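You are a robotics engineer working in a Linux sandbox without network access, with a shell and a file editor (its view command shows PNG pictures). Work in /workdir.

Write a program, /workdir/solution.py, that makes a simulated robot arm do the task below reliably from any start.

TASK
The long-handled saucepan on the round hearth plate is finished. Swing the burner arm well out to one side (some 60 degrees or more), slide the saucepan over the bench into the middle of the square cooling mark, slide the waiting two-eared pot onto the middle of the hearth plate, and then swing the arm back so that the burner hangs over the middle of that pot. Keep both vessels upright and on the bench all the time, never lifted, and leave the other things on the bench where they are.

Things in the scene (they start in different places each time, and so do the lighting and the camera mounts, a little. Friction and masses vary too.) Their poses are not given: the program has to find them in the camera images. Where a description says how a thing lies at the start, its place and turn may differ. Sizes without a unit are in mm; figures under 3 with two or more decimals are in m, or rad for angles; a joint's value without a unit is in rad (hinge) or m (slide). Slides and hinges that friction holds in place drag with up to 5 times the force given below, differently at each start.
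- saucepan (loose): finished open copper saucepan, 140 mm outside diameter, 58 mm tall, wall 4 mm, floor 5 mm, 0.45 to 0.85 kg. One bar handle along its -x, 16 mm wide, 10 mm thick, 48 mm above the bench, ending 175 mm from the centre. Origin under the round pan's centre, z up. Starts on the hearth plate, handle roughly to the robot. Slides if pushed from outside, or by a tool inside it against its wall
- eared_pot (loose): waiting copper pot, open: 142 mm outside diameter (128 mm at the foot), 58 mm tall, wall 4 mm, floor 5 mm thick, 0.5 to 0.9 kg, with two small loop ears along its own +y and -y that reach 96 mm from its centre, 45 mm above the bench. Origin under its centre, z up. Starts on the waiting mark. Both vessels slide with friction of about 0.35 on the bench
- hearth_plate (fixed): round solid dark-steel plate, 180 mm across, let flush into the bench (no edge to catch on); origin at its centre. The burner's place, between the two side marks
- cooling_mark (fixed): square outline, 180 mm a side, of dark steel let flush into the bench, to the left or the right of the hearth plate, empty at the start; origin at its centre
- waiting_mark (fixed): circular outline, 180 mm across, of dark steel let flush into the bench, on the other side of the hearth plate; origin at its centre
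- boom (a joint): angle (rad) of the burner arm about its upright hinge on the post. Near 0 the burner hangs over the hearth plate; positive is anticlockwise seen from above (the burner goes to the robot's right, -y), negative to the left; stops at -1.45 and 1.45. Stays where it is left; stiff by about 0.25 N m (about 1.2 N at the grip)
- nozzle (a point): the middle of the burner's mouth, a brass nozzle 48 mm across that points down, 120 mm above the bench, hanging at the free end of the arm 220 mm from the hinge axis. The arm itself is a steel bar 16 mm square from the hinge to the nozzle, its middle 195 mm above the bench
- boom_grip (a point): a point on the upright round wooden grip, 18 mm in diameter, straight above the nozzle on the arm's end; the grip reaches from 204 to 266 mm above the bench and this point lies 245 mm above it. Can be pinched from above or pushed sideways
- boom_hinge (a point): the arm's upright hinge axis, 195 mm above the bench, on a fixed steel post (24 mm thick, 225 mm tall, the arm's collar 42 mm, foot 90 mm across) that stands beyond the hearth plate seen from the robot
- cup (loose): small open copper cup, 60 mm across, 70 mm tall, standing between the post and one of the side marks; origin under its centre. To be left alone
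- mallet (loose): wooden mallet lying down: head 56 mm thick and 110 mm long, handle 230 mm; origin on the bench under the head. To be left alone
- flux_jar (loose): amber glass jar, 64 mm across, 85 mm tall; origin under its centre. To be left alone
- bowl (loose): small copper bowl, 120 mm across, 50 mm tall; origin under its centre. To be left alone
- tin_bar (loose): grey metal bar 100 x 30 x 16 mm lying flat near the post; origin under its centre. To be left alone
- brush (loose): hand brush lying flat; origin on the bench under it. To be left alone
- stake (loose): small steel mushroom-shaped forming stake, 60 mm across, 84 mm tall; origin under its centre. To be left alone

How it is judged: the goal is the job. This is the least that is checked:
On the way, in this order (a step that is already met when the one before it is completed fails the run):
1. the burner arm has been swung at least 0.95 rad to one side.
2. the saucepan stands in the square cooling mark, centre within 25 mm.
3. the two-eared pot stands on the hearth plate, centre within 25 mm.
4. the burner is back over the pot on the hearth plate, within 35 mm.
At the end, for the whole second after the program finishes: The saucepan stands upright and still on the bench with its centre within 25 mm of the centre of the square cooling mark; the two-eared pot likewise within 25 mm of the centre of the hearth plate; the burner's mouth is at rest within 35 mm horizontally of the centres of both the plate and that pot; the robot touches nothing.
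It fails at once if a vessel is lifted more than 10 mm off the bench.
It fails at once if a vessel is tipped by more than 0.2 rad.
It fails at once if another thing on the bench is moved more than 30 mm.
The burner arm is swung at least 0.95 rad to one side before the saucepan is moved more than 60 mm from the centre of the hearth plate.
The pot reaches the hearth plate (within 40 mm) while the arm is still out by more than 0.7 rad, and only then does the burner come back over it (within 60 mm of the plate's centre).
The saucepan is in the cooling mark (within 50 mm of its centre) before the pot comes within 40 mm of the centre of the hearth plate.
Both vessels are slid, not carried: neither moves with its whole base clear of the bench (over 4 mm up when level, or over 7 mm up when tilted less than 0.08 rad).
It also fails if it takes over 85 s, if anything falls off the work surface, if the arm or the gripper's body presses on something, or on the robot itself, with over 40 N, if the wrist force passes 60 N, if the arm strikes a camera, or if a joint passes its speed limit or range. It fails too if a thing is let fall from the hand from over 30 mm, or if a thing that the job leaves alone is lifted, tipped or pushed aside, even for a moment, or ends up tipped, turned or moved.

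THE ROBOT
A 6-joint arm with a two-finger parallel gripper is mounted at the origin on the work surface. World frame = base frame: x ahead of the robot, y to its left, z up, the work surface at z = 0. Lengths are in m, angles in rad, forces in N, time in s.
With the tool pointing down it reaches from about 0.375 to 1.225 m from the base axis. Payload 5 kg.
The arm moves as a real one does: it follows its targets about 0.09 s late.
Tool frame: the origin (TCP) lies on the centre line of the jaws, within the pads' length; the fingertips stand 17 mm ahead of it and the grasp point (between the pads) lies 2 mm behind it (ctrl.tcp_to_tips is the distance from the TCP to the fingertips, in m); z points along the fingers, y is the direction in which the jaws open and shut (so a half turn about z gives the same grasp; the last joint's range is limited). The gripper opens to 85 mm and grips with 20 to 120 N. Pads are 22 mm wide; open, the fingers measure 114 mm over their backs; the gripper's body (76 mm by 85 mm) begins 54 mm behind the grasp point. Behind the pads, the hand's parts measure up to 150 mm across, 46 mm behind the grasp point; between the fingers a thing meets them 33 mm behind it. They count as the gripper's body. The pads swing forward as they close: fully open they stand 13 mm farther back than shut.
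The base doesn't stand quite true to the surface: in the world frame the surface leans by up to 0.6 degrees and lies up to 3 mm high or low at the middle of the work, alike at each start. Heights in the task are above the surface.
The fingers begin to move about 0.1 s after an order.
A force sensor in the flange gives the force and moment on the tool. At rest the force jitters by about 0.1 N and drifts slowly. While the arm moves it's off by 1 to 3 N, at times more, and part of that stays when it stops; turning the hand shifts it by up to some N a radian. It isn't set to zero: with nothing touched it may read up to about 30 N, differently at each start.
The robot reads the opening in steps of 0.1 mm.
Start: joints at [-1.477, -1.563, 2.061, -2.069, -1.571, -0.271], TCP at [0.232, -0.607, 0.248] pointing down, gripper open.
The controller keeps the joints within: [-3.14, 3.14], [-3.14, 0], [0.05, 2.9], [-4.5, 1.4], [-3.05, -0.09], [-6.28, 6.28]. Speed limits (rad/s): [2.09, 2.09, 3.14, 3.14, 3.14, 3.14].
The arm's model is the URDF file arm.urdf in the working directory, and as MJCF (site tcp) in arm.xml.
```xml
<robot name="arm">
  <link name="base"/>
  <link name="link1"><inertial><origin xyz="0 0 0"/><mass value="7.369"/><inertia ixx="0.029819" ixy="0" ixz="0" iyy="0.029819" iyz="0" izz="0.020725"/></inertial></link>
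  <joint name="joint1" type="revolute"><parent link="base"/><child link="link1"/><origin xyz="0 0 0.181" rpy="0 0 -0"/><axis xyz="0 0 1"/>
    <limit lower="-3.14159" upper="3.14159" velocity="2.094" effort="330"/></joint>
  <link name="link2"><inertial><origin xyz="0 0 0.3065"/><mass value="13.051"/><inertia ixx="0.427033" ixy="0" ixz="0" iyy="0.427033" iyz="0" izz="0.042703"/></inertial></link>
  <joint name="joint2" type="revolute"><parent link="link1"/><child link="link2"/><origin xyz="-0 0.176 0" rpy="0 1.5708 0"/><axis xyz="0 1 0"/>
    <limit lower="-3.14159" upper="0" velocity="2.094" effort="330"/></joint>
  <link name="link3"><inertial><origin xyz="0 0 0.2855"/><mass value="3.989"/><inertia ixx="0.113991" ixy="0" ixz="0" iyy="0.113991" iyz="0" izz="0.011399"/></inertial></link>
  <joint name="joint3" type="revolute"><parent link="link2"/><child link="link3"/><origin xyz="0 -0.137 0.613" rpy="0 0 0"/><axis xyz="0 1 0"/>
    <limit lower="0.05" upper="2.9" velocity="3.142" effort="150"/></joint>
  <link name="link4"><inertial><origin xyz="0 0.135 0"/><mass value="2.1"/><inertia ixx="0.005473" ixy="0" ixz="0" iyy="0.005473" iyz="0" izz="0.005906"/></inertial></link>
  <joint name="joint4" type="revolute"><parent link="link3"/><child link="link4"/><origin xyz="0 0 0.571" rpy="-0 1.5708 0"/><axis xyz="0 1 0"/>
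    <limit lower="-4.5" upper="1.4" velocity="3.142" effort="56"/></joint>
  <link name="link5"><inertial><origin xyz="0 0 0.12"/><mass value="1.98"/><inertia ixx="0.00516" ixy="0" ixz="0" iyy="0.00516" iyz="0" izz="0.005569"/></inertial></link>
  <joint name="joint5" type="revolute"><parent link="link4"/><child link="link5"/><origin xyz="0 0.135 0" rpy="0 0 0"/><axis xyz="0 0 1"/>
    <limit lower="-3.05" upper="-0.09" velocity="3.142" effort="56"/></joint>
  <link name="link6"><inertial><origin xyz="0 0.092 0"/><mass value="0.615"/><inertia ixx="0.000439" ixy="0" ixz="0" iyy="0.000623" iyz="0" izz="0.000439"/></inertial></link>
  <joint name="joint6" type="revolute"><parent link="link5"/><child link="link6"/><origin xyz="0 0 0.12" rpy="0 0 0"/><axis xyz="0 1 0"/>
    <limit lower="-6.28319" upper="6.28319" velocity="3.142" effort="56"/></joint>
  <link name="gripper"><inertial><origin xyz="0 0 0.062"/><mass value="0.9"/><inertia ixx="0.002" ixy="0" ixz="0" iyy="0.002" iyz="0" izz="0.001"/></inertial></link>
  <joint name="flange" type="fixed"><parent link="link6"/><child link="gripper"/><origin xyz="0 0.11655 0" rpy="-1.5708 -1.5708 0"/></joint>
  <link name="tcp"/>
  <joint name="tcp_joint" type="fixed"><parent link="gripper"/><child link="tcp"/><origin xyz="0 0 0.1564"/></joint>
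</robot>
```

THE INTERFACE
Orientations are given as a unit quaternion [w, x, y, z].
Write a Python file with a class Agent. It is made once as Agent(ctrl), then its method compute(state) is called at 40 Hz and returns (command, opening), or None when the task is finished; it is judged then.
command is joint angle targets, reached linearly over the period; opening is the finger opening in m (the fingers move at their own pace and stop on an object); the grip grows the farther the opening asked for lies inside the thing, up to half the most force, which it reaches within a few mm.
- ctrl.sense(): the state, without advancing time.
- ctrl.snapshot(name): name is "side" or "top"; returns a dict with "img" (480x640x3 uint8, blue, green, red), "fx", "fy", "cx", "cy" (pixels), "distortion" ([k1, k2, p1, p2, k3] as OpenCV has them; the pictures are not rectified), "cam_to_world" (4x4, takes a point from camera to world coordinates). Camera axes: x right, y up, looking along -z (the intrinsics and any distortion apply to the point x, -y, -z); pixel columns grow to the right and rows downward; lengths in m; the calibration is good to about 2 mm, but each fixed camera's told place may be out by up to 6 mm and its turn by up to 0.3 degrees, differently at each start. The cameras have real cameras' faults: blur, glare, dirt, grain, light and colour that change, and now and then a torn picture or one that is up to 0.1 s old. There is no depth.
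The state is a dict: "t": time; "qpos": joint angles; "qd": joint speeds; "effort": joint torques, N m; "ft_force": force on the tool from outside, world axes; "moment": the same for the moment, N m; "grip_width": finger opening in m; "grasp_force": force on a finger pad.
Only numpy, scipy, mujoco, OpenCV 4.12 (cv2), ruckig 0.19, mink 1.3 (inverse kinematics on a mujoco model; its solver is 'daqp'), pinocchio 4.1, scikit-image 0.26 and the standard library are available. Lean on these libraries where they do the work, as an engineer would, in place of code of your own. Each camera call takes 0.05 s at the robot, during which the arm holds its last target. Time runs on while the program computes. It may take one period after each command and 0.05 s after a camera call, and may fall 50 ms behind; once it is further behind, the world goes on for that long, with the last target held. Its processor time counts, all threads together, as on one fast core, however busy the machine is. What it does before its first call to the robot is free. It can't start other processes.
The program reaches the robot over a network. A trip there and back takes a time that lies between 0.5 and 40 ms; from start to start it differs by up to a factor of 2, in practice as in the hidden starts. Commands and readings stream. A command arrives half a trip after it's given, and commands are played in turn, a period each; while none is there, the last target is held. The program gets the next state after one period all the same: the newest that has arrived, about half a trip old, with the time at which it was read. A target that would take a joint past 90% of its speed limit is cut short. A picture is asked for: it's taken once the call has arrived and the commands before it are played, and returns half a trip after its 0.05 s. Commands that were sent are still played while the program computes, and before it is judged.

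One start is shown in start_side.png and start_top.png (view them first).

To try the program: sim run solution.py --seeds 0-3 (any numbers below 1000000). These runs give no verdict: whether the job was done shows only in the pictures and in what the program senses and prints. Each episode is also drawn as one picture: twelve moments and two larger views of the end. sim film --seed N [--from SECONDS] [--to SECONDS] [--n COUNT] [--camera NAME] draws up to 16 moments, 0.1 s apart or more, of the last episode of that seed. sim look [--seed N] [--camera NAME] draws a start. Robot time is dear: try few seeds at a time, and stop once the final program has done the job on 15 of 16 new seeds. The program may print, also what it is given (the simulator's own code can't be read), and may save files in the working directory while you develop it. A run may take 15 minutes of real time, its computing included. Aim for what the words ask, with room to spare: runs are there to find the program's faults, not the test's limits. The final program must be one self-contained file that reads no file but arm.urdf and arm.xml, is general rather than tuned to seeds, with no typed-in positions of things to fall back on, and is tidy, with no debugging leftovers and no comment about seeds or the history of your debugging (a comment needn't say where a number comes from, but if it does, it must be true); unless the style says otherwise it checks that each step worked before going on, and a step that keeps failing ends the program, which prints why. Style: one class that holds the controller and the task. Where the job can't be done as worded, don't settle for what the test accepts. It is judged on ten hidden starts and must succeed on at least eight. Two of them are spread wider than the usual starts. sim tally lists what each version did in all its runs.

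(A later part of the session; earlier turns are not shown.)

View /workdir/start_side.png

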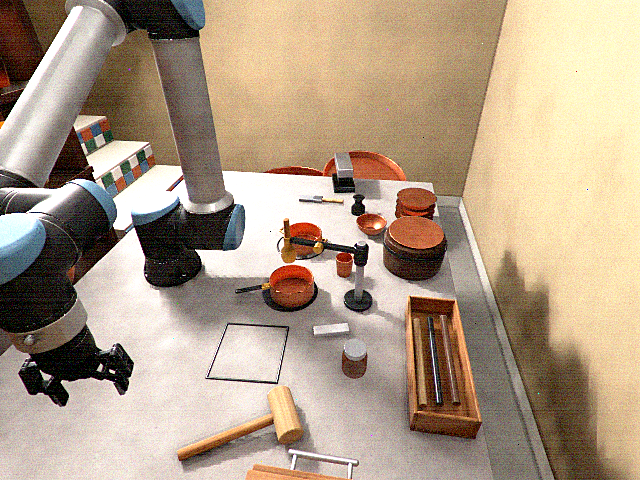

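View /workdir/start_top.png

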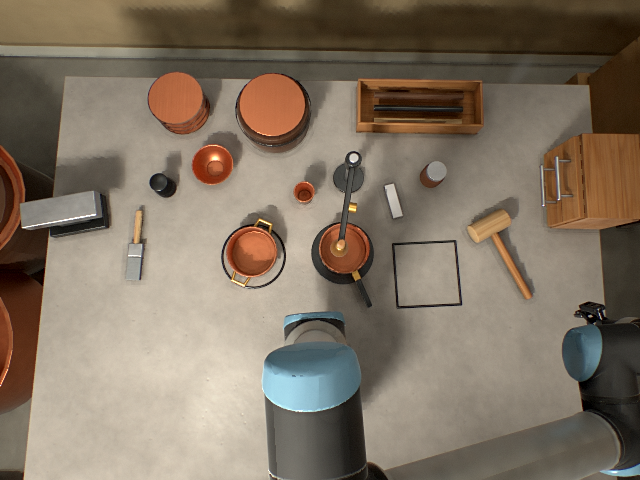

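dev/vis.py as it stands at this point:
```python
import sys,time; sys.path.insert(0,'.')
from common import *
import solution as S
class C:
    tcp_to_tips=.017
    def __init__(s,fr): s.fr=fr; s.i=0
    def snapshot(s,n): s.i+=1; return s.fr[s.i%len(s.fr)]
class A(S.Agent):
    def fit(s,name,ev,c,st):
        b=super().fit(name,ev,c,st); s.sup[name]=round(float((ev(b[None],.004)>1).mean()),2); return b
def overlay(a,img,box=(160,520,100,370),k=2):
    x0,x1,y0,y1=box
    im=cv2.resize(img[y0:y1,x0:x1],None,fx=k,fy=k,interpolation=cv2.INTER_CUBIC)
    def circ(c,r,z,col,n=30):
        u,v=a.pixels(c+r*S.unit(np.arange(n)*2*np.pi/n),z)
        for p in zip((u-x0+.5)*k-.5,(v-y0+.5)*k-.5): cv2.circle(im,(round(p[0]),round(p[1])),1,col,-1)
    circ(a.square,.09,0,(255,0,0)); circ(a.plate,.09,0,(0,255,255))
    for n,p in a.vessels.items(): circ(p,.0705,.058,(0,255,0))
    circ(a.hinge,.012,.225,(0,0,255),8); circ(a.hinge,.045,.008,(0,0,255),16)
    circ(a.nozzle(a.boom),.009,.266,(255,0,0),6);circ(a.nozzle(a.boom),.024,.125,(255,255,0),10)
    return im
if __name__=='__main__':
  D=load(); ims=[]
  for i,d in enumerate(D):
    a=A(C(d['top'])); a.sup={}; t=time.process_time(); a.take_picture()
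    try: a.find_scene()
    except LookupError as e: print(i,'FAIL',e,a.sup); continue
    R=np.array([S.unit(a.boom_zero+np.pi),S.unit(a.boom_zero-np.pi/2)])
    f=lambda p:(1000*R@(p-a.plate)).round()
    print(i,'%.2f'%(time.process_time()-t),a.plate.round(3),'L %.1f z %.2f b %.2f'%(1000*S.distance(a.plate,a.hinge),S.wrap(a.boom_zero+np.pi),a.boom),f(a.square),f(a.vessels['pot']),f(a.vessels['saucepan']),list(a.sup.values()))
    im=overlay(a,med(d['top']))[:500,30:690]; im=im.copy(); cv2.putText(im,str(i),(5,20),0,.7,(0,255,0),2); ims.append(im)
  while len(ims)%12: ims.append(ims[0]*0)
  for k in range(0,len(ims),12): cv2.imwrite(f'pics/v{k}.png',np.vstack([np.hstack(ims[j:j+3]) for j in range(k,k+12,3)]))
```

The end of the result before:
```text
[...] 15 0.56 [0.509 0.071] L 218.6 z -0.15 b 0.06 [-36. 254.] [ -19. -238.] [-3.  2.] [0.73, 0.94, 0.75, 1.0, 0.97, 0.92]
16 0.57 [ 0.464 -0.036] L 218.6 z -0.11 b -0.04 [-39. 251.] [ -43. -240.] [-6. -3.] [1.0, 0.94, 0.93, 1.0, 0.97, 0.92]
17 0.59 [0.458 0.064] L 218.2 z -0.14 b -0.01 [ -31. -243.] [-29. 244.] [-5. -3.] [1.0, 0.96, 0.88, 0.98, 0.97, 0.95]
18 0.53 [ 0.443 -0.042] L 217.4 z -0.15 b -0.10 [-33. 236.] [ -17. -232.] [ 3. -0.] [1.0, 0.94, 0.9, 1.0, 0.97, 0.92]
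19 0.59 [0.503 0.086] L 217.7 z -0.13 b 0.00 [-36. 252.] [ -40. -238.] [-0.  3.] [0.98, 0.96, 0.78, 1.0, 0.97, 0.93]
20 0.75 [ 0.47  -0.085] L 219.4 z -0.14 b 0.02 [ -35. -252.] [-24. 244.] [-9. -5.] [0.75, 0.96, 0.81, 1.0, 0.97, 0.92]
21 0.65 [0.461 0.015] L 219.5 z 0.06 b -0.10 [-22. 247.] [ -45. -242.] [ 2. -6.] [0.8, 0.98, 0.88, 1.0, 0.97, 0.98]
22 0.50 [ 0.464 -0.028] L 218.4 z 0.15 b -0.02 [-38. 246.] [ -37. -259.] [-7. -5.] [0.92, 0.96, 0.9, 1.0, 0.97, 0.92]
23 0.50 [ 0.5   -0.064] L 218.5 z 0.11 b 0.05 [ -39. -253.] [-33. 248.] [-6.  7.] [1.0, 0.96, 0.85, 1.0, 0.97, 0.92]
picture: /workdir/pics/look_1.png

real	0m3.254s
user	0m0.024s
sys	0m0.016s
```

```bash
cd /workdir; mkdir -p looks; for s in $(seq 100 179); do p=$(sim look --seed $s --camera top | awk '{print $2}'); mv $p looks/$s.png; done
cat > dev/vis2.py <<'E'
from vis import *
D=load(); cam=dict(D[0]['top'][0]); 
from scipy.spatial.transform import Rotation as Ro
T=np.mean([d['top'][0]['cam_to_world'] for d in D],0); T[:3,:3]=Ro.from_matrix(T[:3,:3]).as_matrix(); cam['cam_to_world']=T
out=[]
for f in sorted(glob.glob('looks/*.png')):
    img=cv2.imread(f); a=A(C([dict(cam,img=img)])); a.sup={}; a.take_picture()
    try: a.find_scene()
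    except LookupError as e: print(f,img.shape,'FAIL',e,a.sup); out.append((0,f,cv2.resize(img[100:370,160:520],None,fx=1.35,fy=1.35))); continue
    R=np.array([S.unit(a.boom_zero+np.pi),S.unit(a.boom_zero-np.pi/2)])
    g=lambda p:(1000*R@(p-a.plate)).round()
    print(f,a.plate.round(3),'L %.1f z %.2f b %.2f'%(1000*S.distance(a.plate,a.hinge),S.wrap(a.boom_zero+np.pi),a.boom),g(a.square),g(a.vessels['pot']),g(a.vessels['saucepan']),list(a.sup.values()))
    out.append((min(a.sup.values()),f,overlay(a,img,k=1.35)))
out.sort(key=lambda x:x[0]); ims=[]
for m,f,im in out[:16]: cv2.putText(im,f,(5,20),0,.7,(0,255,0),2); ims.append(im)
cv2.imwrite('pics/v.png',np.vstack([np.hstack(ims[j:j+4]) for j in range(0,16,4)]))
E
python dev/vis2.py
```

View /workdir/pics/v.png

```text
looks/100.png [ 0.471 -0.006] L 218.0 z -0.03 b -0.08 [ -36. -249.] [-27. 240.] [ 7. -4.] [1.0, 0.96, 0.9, 1.0, 0.97, 1.0]
looks/101.png (480, 640, 3) FAIL pot {'cooling mark': 0.41, 'hearth plate': 0.94, "burner's post": 0.86}
looks/102.png [ 0.489 -0.046] L 216.9 z 0.17 b 0.01 [-19. 237.] [ -34. -241.] [-5.  1.] [1.0, 0.94, 0.92, 1.0, 0.97, 0.85]
looks/103.png [ 0.468 -0.023] L 217.7 z -0.21 b -0.03 [-30. 242.] [ -43. -231.] [-9.  6.] [0.5, 0.94, 0.85, 1.0, 0.97, 0.93]
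looks/104.png [0.508 0.005] L 221.0 z -0.02 b -0.01 [ -21. -238.] [-35. 255.] [-4.  4.] [0.5, 0.96, 0.79, 1.0, 0.98, 0.95]
looks/105.png [ 0.436 -0.017] L 223.5 z 0.16 b -0.08 [-31. 247.] [ -36. -247.] [ 1. -0.] [0.5, 0.96, 0.83, 1.0, 0.97, 0.97]
looks/106.png [ 0.484 -0.013] L 218.5 z -0.11 b -0.14 [ -24. -252.] [-36. 231.] [-0.  1.] [0.86, 0.96, 0.9, 1.0, 0.97, 0.9]
looks/107.png [0.451 0.056] L 215.5 z 0.02 b 0.09 [ -40. -250.] [-28. 251.] [-3. -8.] [1.0, 0.96, 0.89, 1.0, 0.97, 0.95]
looks/108.png [0.495 0.015] L 225.4 z -0.07 b 0.05 [-29. 254.] [ -32. -265.] [-4.  4.] [0.5, 0.94, 0.81, 1.0, 0.97, 0.92]
looks/109.png [0.511 0.069] L 222.5 z -0.09 b -0.09 [ -23. -254.] [-44. 255.] [-5. -4.] [1.0, 0.96, 0.68, 0.98, 0.97, 0.9]
looks/110.png [ 0.424 -0.071] L 219.7 z -0.15 b 0.02 [ -44. -241.] [-29. 243.] [5. 2.] [0.5, 0.92, 0.88, 1.0, 0.97, 0.98]
looks/111.png [ 0.444 -0.116] L 216.3 z -0.31 b 0.11 [ -37. -244.] [-36. 245.] [4. 3.] [1.0, 0.92, 0.89, 1.0, 0.97, 0.95]
looks/112.png [0.463 0.072] L 220.5 z -0.15 b -0.13 [-35. 250.] [ -27. -248.] [7. 9.] [0.75, 0.92, 0.83, 1.0, 0.98, 0.93]
looks/113.png [ 0.489 -0.13 ] L 219.0 z 0.11 b -0.12 [-36. 248.] [ -45. -240.] [ 7. -6.] [1.0, 0.81, 0.81, 1.0, 0.97, 0.95]
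looks/114.png (480, 640, 3) FAIL pot {'cooling mark': 0.38, 'hearth plate': 0.96, "burner's post": 0.79}
looks/115.png (480, 640, 3) FAIL pot {'cooling mark': 0.38, 'hearth plate': 0.96, "burner's post": 0.81}
looks/116.png (480, 640, 3) FAIL cooling mark {}
looks/117.png [0.44  0.003] L 224.1 z 0.20 b -0.02 [ -36. -237.] [-47. 252.] [-2. -3.] [0.5, 0.96, 0.85, 1.0, 0.98, 0.97]
looks/118.png [0.535 0.049] L 218.0 z -0.04 b -0.08 [-30. 252.] [ -23. -248.] [4. 7.] [0.91, 0.98, 0.61, 1.0, 0.97, 0.92]
looks/119.png [0.465 0.026] L 221.0 z -0.03 b -0.08 [-33. 249.] [ -46. -247.] [-6.  6.] [0.5, 0.94, 0.86, 1.0, 0.97, 0.95]
looks/120.png [ 0.468 -0.084] L 217.9 z -0.11 b 0.02 [ -32. -249.] [-30. 242.] [ -7. -10.] [1.0, 0.94, 0.88, 0.98, 0.98, 0.87]
looks/121.png [ 0.47  -0.067] L 220.5 z 0.26 b 0.03 [ -22. -248.] [-38. 242.] [-4. -0.] [0.98, 0.94, 0.85, 1.0, 0.98, 0.93]
looks/122.png [ 0.498 -0.033] L 216.5 z 0.04 b 0.06 [-20. 251.] [ -28. -253.] [ 3. -8.] [1.0, 0.96, 0.79, 1.0, 0.97, 0.93]
looks/123.png [0.461 0.045] L 218.0 z -0.11 b 0.05 [-26. 246.] [ -37. -251.] [-0.  3.] [1.0, 0.94, 0.71, 1.0, 0.95, 0.92]
looks/124.png [ 0.514 -0.002] L 219.0 z 0.11 b -0.06 [-26. 244.] [ -32. -253.] [ 5. -7.] [0.75, 0.96, 0.69, 1.0, 0.97, 0.9]
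looks/125.png [ 0.494 -0.109] L 220.5 z -0.13 b -0.03 [-37. 249.] [ -27. -248.] [10. -7.] [0.5, 0.83, 0.79, 1.0, 0.97, 0.95]
looks/126.png [ 0.468 -0.034] L 215.4 z -0.15 b -0.01 [ -38. -244.] [-18. 242.] [ 6. -1.] [1.0, 0.94, 0.9, 1.0, 0.97, 0.98]
looks/127.png [0.438 0.053] L 217.6 z 0.09 b 0.06 [ -18. -247.] [-36. 242.] [-2. -4.] [1.0, 0.94, 0.54, 1.0, 0.98, 0.93]
looks/128.png [ 0.517 -0.072] L 214.1 z -0.48 b -0.09 [-35. 244.] [ -10. -242.] [-9. -7.] [0.78, 0.94, 0.76, 1.0, 0.97, 0.92]
looks/129.png [ 0.445 -0.179] L 216.7 z -0.32 b 0.05 [-20. 242.] [ -42. -234.] [-2. -8.] [1.0, 0.94, 0.88, 1.0, 0.97, 0.93]
looks/130.png [0.459 0.074] L 218.0 z -0.27 b -0.09 [ -25. -250.] [-24. 231.] [-1.  5.] [1.0, 0.94, 0.76, 1.0, 0.97, 0.93]
looks/131.png [0.525 0.019] L 219.0 z -0.09 b -0.05 [ -32. -252.] [-36. 255.] [-7. -1.] [0.5, 0.98, 0.81, 1.0, 0.97, 0.87]
looks/132.png [0.466 0.002] L 221.9 z 0.15 b -0.03 [-21. 244.] [ -36. -243.] [-5.  6.] [0.75, 0.94, 0.79, 1.0, 0.97, 0.9]
looks/133.png [ 0.446 -0.067] L 219.4 z 0.21 b 0.03 [-20. 246.] [ -39. -244.] [-4. -7.] [1.0, 0.96, 0.75, 1.0, 0.97, 0.9]
looks/134.png [ 0.481 -0.045] L 218.5 z -0.00 b -0.03 [-38. 242.] [ -47. -249.] [ 0. -8.] [0.75, 0.96, 0.89, 0.97, 0.98, 0.97]
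looks/135.png [0.439 0.046] L 221.0 z 0.07 b -0.02 [ -29. -255.] [-26. 238.] [8. 4.] [1.0, 0.83, 0.78, 1.0, 0.97, 0.98]
looks/136.png [ 0.504 -0.053] L 218.2 z 0.26 b -0.07 [-40. 250.] [ -33. -256.] [-5.  1.] [0.5, 0.92, 0.81, 1.0, 0.97, 0.97]
looks/137.png [ 0.498 -0.117] L 215.6 z -0.45 b 0.06 [ -25. -244.] [-32. 241.] [-3.  9.] [1.0, 0.96, 0.88, 1.0, 0.97, 0.9]
looks/138.png [0.468 0.007] L 217.3 z 0.24 b 0.10 [ -38. -247.] [-29. 235.] [7. 2.] [1.0, 0.92, 0.85, 0.98, 0.98, 0.93]
looks/139.png [ 0.504 -0.066] L 215.9 z -0.55 b 0.10 [-24. 249.] [ -30. -239.] [11. -9.] [0.95, 0.81, 0.79, 0.97, 0.97, 0.93]
looks/140.png [ 0.449 -0.064] L 219.4 z 0.07 b -0.02 [ -32. -248.] [-45. 261.] [ -8. -10.] [0.75, 0.94, 0.86, 1.0, 0.97, 0.93]
looks/141.png [ 0.431 -0.01 ] L 221.5 z -0.08 b 0.03 [ -39. -239.] [-18. 244.] [-7.  7.] [0.5, 0.96, 0.9, 1.0, 0.97, 0.95]
looks/142.png (480, 640, 3) FAIL pot {'cooling mark': 0.41, 'hearth plate': 0.94, "burner's post": 0.82}
looks/143.png (480, 640, 3) FAIL pot {'cooling mark': 0.36, 'hearth plate': 0.96, "burner's post": 0.62}
looks/144.png [ 0.502 -0.031] L 222.1 z -0.39 b 0.05 [ -36. -256.] [-35. 231.] [-6.  1.] [1.0, 0.94, 0.76, 1.0, 0.98, 0.88]
looks/145.png (480, 640, 3) FAIL pot {'cooling mark': 0.38, 'hearth plate': 0.94, "burner's post": 0.76}
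looks/146.png [ 0.473 -0.093] L 223.5 z -0.13 b -0.04 [-45. 234.] [ -37. -256.] [ 4. -7.] [0.5, 0.96, 0.78, 1.0, 0.97, 0.95]
looks/147.png [0.508 0.019] L 219.5 z 0.04 b -0.00 [-31. 235.] [ -44. -262.] [ 8. -9.] [1.0, 0.94, 0.76, 1.0, 0.95, 0.93]
looks/148.png [ 0.446 -0.096] L 220.6 z 0.10 b -0.02 [-24. 248.] [ -34. -241.] [-7.  7.] [1.0, 0.96, 0.85, 1.0, 0.97, 0.9]
looks/149.png [ 0.44 -0.02] L 219.5 z -0.01 b 0.10 [-26. 245.] [ -27. -247.] [8. 1.] [1.0, 0.96, 0.78, 1.0, 0.95, 0.98]
looks/150.png [ 0.496 -0.005] L 222.0 z 0.18 b 0.08 [ -17. -242.] [-43. 249.] [2. 8.] [0.5, 0.94, 0.69, 1.0, 0.95, 0.97]
looks/151.png [ 0.493 -0.101] L 213.1 z 0.15 b 0.05 [ -33. -241.] [-30. 242.] [ 3. -7.] [1.0, 0.83, 0.89, 1.0, 0.93, 0.92]
looks/152.png [ 0.513 -0.067] L 217.6 z 0.34 b 0.05 [ -28. -237.] [-27. 239.] [ 6. -6.] [0.94, 0.83, 0.85, 1.0, 0.95, 0.97]
looks/153.png [ 0.497 -0.025] L 215.9 z 0.14 b -0.01 [ -35. -236.] [-31. 233.] [-7.  6.] [1.0, 0.94, 0.57, 1.0, 0.97, 0.83]
looks/154.png [0.431 0.126] L 222.3 z 0.42 b -0.00 [-23. 237.] [ -16. -239.] [-4.  7.] [0.5, 0.94, 0.81, 1.0, 0.97, 0.97]
looks/155.png [0.428 0.008] L 223.1 z 0.09 b -0.01 [-32. 242.] [ -30. -253.] [  6. -10.] [0.5, 0.96, 0.81, 1.0, 0.98, 0.95]
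looks/156.png [ 0.448 -0.039] L 217.9 z -0.13 b 0.09 [ -39. -238.] [-37. 229.] [-0. -7.] [1.0, 0.94, 0.93, 1.0, 0.97, 0.93]
looks/157.png [0.435 0.031] L 219.9 z -0.06 b -0.02 [ -29. -236.] [-27. 248.] [  6. -11.] [1.0, 0.92, 0.89, 1.0, 0.98, 0.98]
looks/158.png [0.504 0.03 ] L 222.0 z 0.04 b -0.09 [-39. 252.] [ -40. -265.] [8. 6.] [0.61, 0.94, 0.69, 1.0, 0.97, 0.95]
looks/159.png [ 0.497 -0.09 ] L 215.1 z -0.34 b -0.04 [ -44. -244.] [-28. 235.] [9. 4.] [1.0, 0.88, 0.81, 1.0, 0.97, 0.92]
looks/160.png [ 0.455 -0.003] L 215.4 z 0.15 b -0.09 [-33. 244.] [ -29. -256.] [-10.  -4.] [0.91, 0.96, 0.88, 0.97, 0.95, 0.92]
looks/161.png [ 0.455 -0.148] L 215.4 z -0.25 b -0.07 [ -37. -239.] [-32. 248.] [ 7. -2.] [1.0, 0.88, 0.83, 1.0, 0.97, 0.95]
looks/162.png [ 0.45  -0.013] L 218.3 z -0.23 b -0.11 [ -37. -238.] [-38. 255.] [-2. -3.] [0.81, 0.94, 0.79, 1.0, 0.98, 0.88]
looks/163.png [0.447 0.023] L 214.0 z 0.06 b 0.09 [ -33. -248.] [-27. 259.] [ 7. -2.] [1.0, 0.96, 0.88, 1.0, 0.97, 1.0]
looks/164.png [0.479 0.005] L 217.0 z -0.03 b 0.08 [-35. 236.] [ -36. -240.] [ 9. -2.] [1.0, 0.96, 0.79, 1.0, 0.97, 0.97]
looks/165.png [ 0.457 -0.097] L 217.9 z -0.46 b 0.00 [-20. 254.] [ -24. -241.] [-6.  3.] [1.0, 0.94, 0.89, 1.0, 0.97, 0.9]
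looks/166.png [ 0.487 -0.046] L 220.8 z -0.46 b 0.04 [ -29. -243.] [-38. 243.] [1. 2.] [1.0, 0.96, 0.85, 0.98, 0.97, 0.97]
looks/167.png [0.411 0.095] L 218.8 z 0.46 b -0.10 [ -29. -253.] [-27. 227.] [-4. -5.] [1.0, 0.96, 0.78, 0.98, 0.97, 0.9]
looks/168.png [ 0.411 -0.093] L 215.9 z -0.40 b 0.04 [ -44. -250.] [-27. 250.] [9. 8.] [1.0, 0.83, 0.85, 1.0, 0.97, 0.93]
looks/169.png [ 0.491 -0.052] L 219.3 z 0.21 b -0.04 [-24. 237.] [ -39. -251.] [10. -9.] [1.0, 0.9, 0.85, 1.0, 0.97, 0.95]
looks/170.png [ 0.428 -0.054] L 217.4 z -0.19 b -0.09 [-25. 248.] [ -39. -243.] [-8. -8.] [1.0, 0.96, 0.92, 1.0, 0.95, 0.93]
looks/171.png [0.452 0.108] L 220.3 z 0.29 b -0.08 [-26. 251.] [ -27. -259.] [10.  9.] [0.5, 0.92, 0.82, 1.0, 0.97, 0.83]
looks/172.png [ 0.477 -0.055] L 220.7 z 0.19 b 0.08 [ -26. -249.] [-35. 255.] [ 6. -7.] [0.5, 0.88, 0.86, 1.0, 0.97, 0.97]
looks/173.png [0.463 0.05 ] L 219.5 z -0.13 b -0.06 [ -18. -251.] [-25. 247.] [-8. -1.] [1.0, 0.96, 0.68, 1.0, 0.97, 0.92]
looks/174.png [0.505 0.028] L 219.0 z 0.00 b 0.00 [ -44. -243.] [-16. 239.] [-5. -9.] [0.5, 0.94, 0.67, 1.0, 0.97, 0.92]
looks/175.png [ 0.501 -0.043] L 216.7 z -0.25 b -0.13 [ -24. -238.] [-39. 239.] [ 8. -7.] [1.0, 0.96, 0.79, 1.0, 0.97, 0.9]
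looks/176.png [ 0.426 -0.109] L 219.7 z -0.19 b 0.06 [-37. 253.] [ -43. -261.] [-3. -3.] [0.5, 0.96, 0.94, 1.0, 0.97, 0.95]
looks/177.png [ 0.431 -0.081] L 217.5 z 0.05 b 0.03 [-37. 246.] [ -33. -250.] [2. 3.] [1.0, 0.92, 0.88, 1.0, 0.97, 0.93]
looks/178.png [0.446 0.001] L 215.4 z -0.13 b -0.11 [-37. 238.] [ -27. -230.] [ 2. -2.] [1.0, 0.98, 0.9, 1.0, 0.97, 0.97]
looks/179.png [ 0.415 -0.07 ] L 216.8 z -0.16 b -0.06 [-34. 242.] [ -34. -256.] [5. 9.] [1.0, 0.92, 0.92, 1.0, 0.97, 0.93]
```

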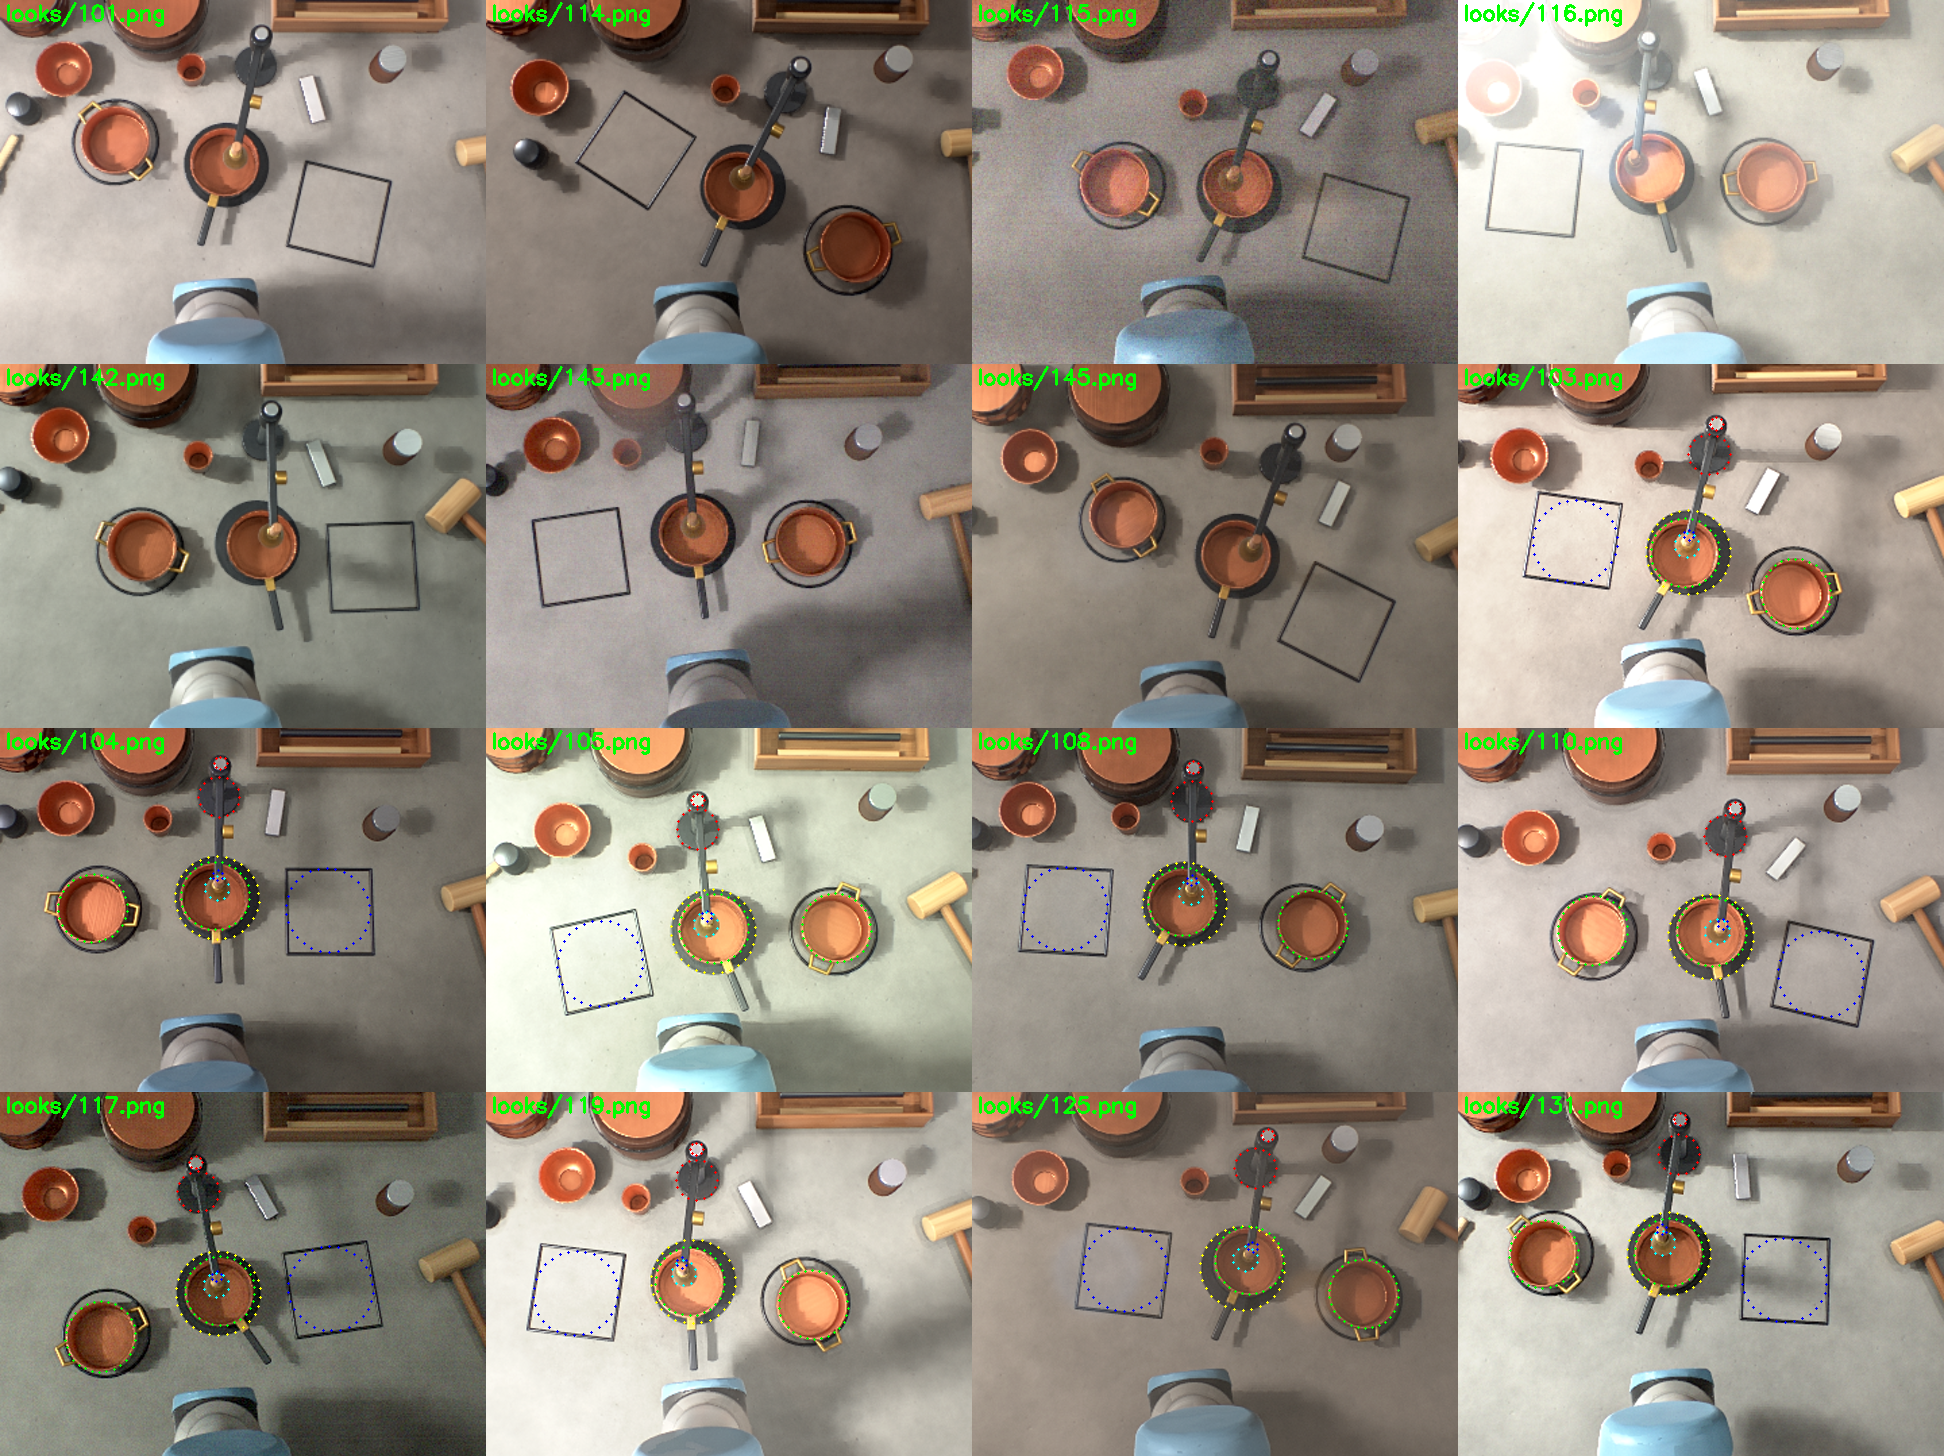

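```bash
cd /workdir; cat > dev/sq.py <<'E'
from vis import *
for d in load()[:12]:
    a=A(C(d['top'])); a.sup={}; a.take_picture(); keep={}; of=a.fit
    def fit(*x): keep['b']=of(*x); return keep['b']
    a.fit=fit; a.find_square(); b=keep['b']; r=np.arange(.078,.102,.0005); o=[]
    for k in range(4):
        n=S.unit(b[2]+k*np.pi/2); t=S.unit(b[2]+k*np.pi/2+np.pi/2)
        p=a.sample('light',b[:2]+r[:,None,None]*n+np.linspace(-.07,.07,40)[:,None]*t,0.).mean(1); o.append(r[p.argmin()]*1000)
    print(np.round(o,1),np.mean(o))
E
python dev/sq.py
```

```text
[90.  90.  90.5 90.5] 90.25000000000001
[90.5 91.  90.  90. ] 90.37500000000001
[90.5 90.  90.  90. ] 90.12500000000001
[90. 90. 90. 90.] 90.00000000000001
[90.5 90.  90.  90.5] 90.25000000000001
[89.5 89.5 90.  90. ] 89.75000000000001
[90. 90. 90. 90.] 90.00000000000001
[90.  90.  90.5 90.5] 90.25000000000001
[90.  91.5 90.5 90. ] 90.50000000000001
[90. 90. 90. 90.] 90.00000000000001
[90.5 90.5 89.5 88.5] 89.75000000000001
[92.5 90.  88.  90.5] 90.25000000000001
```

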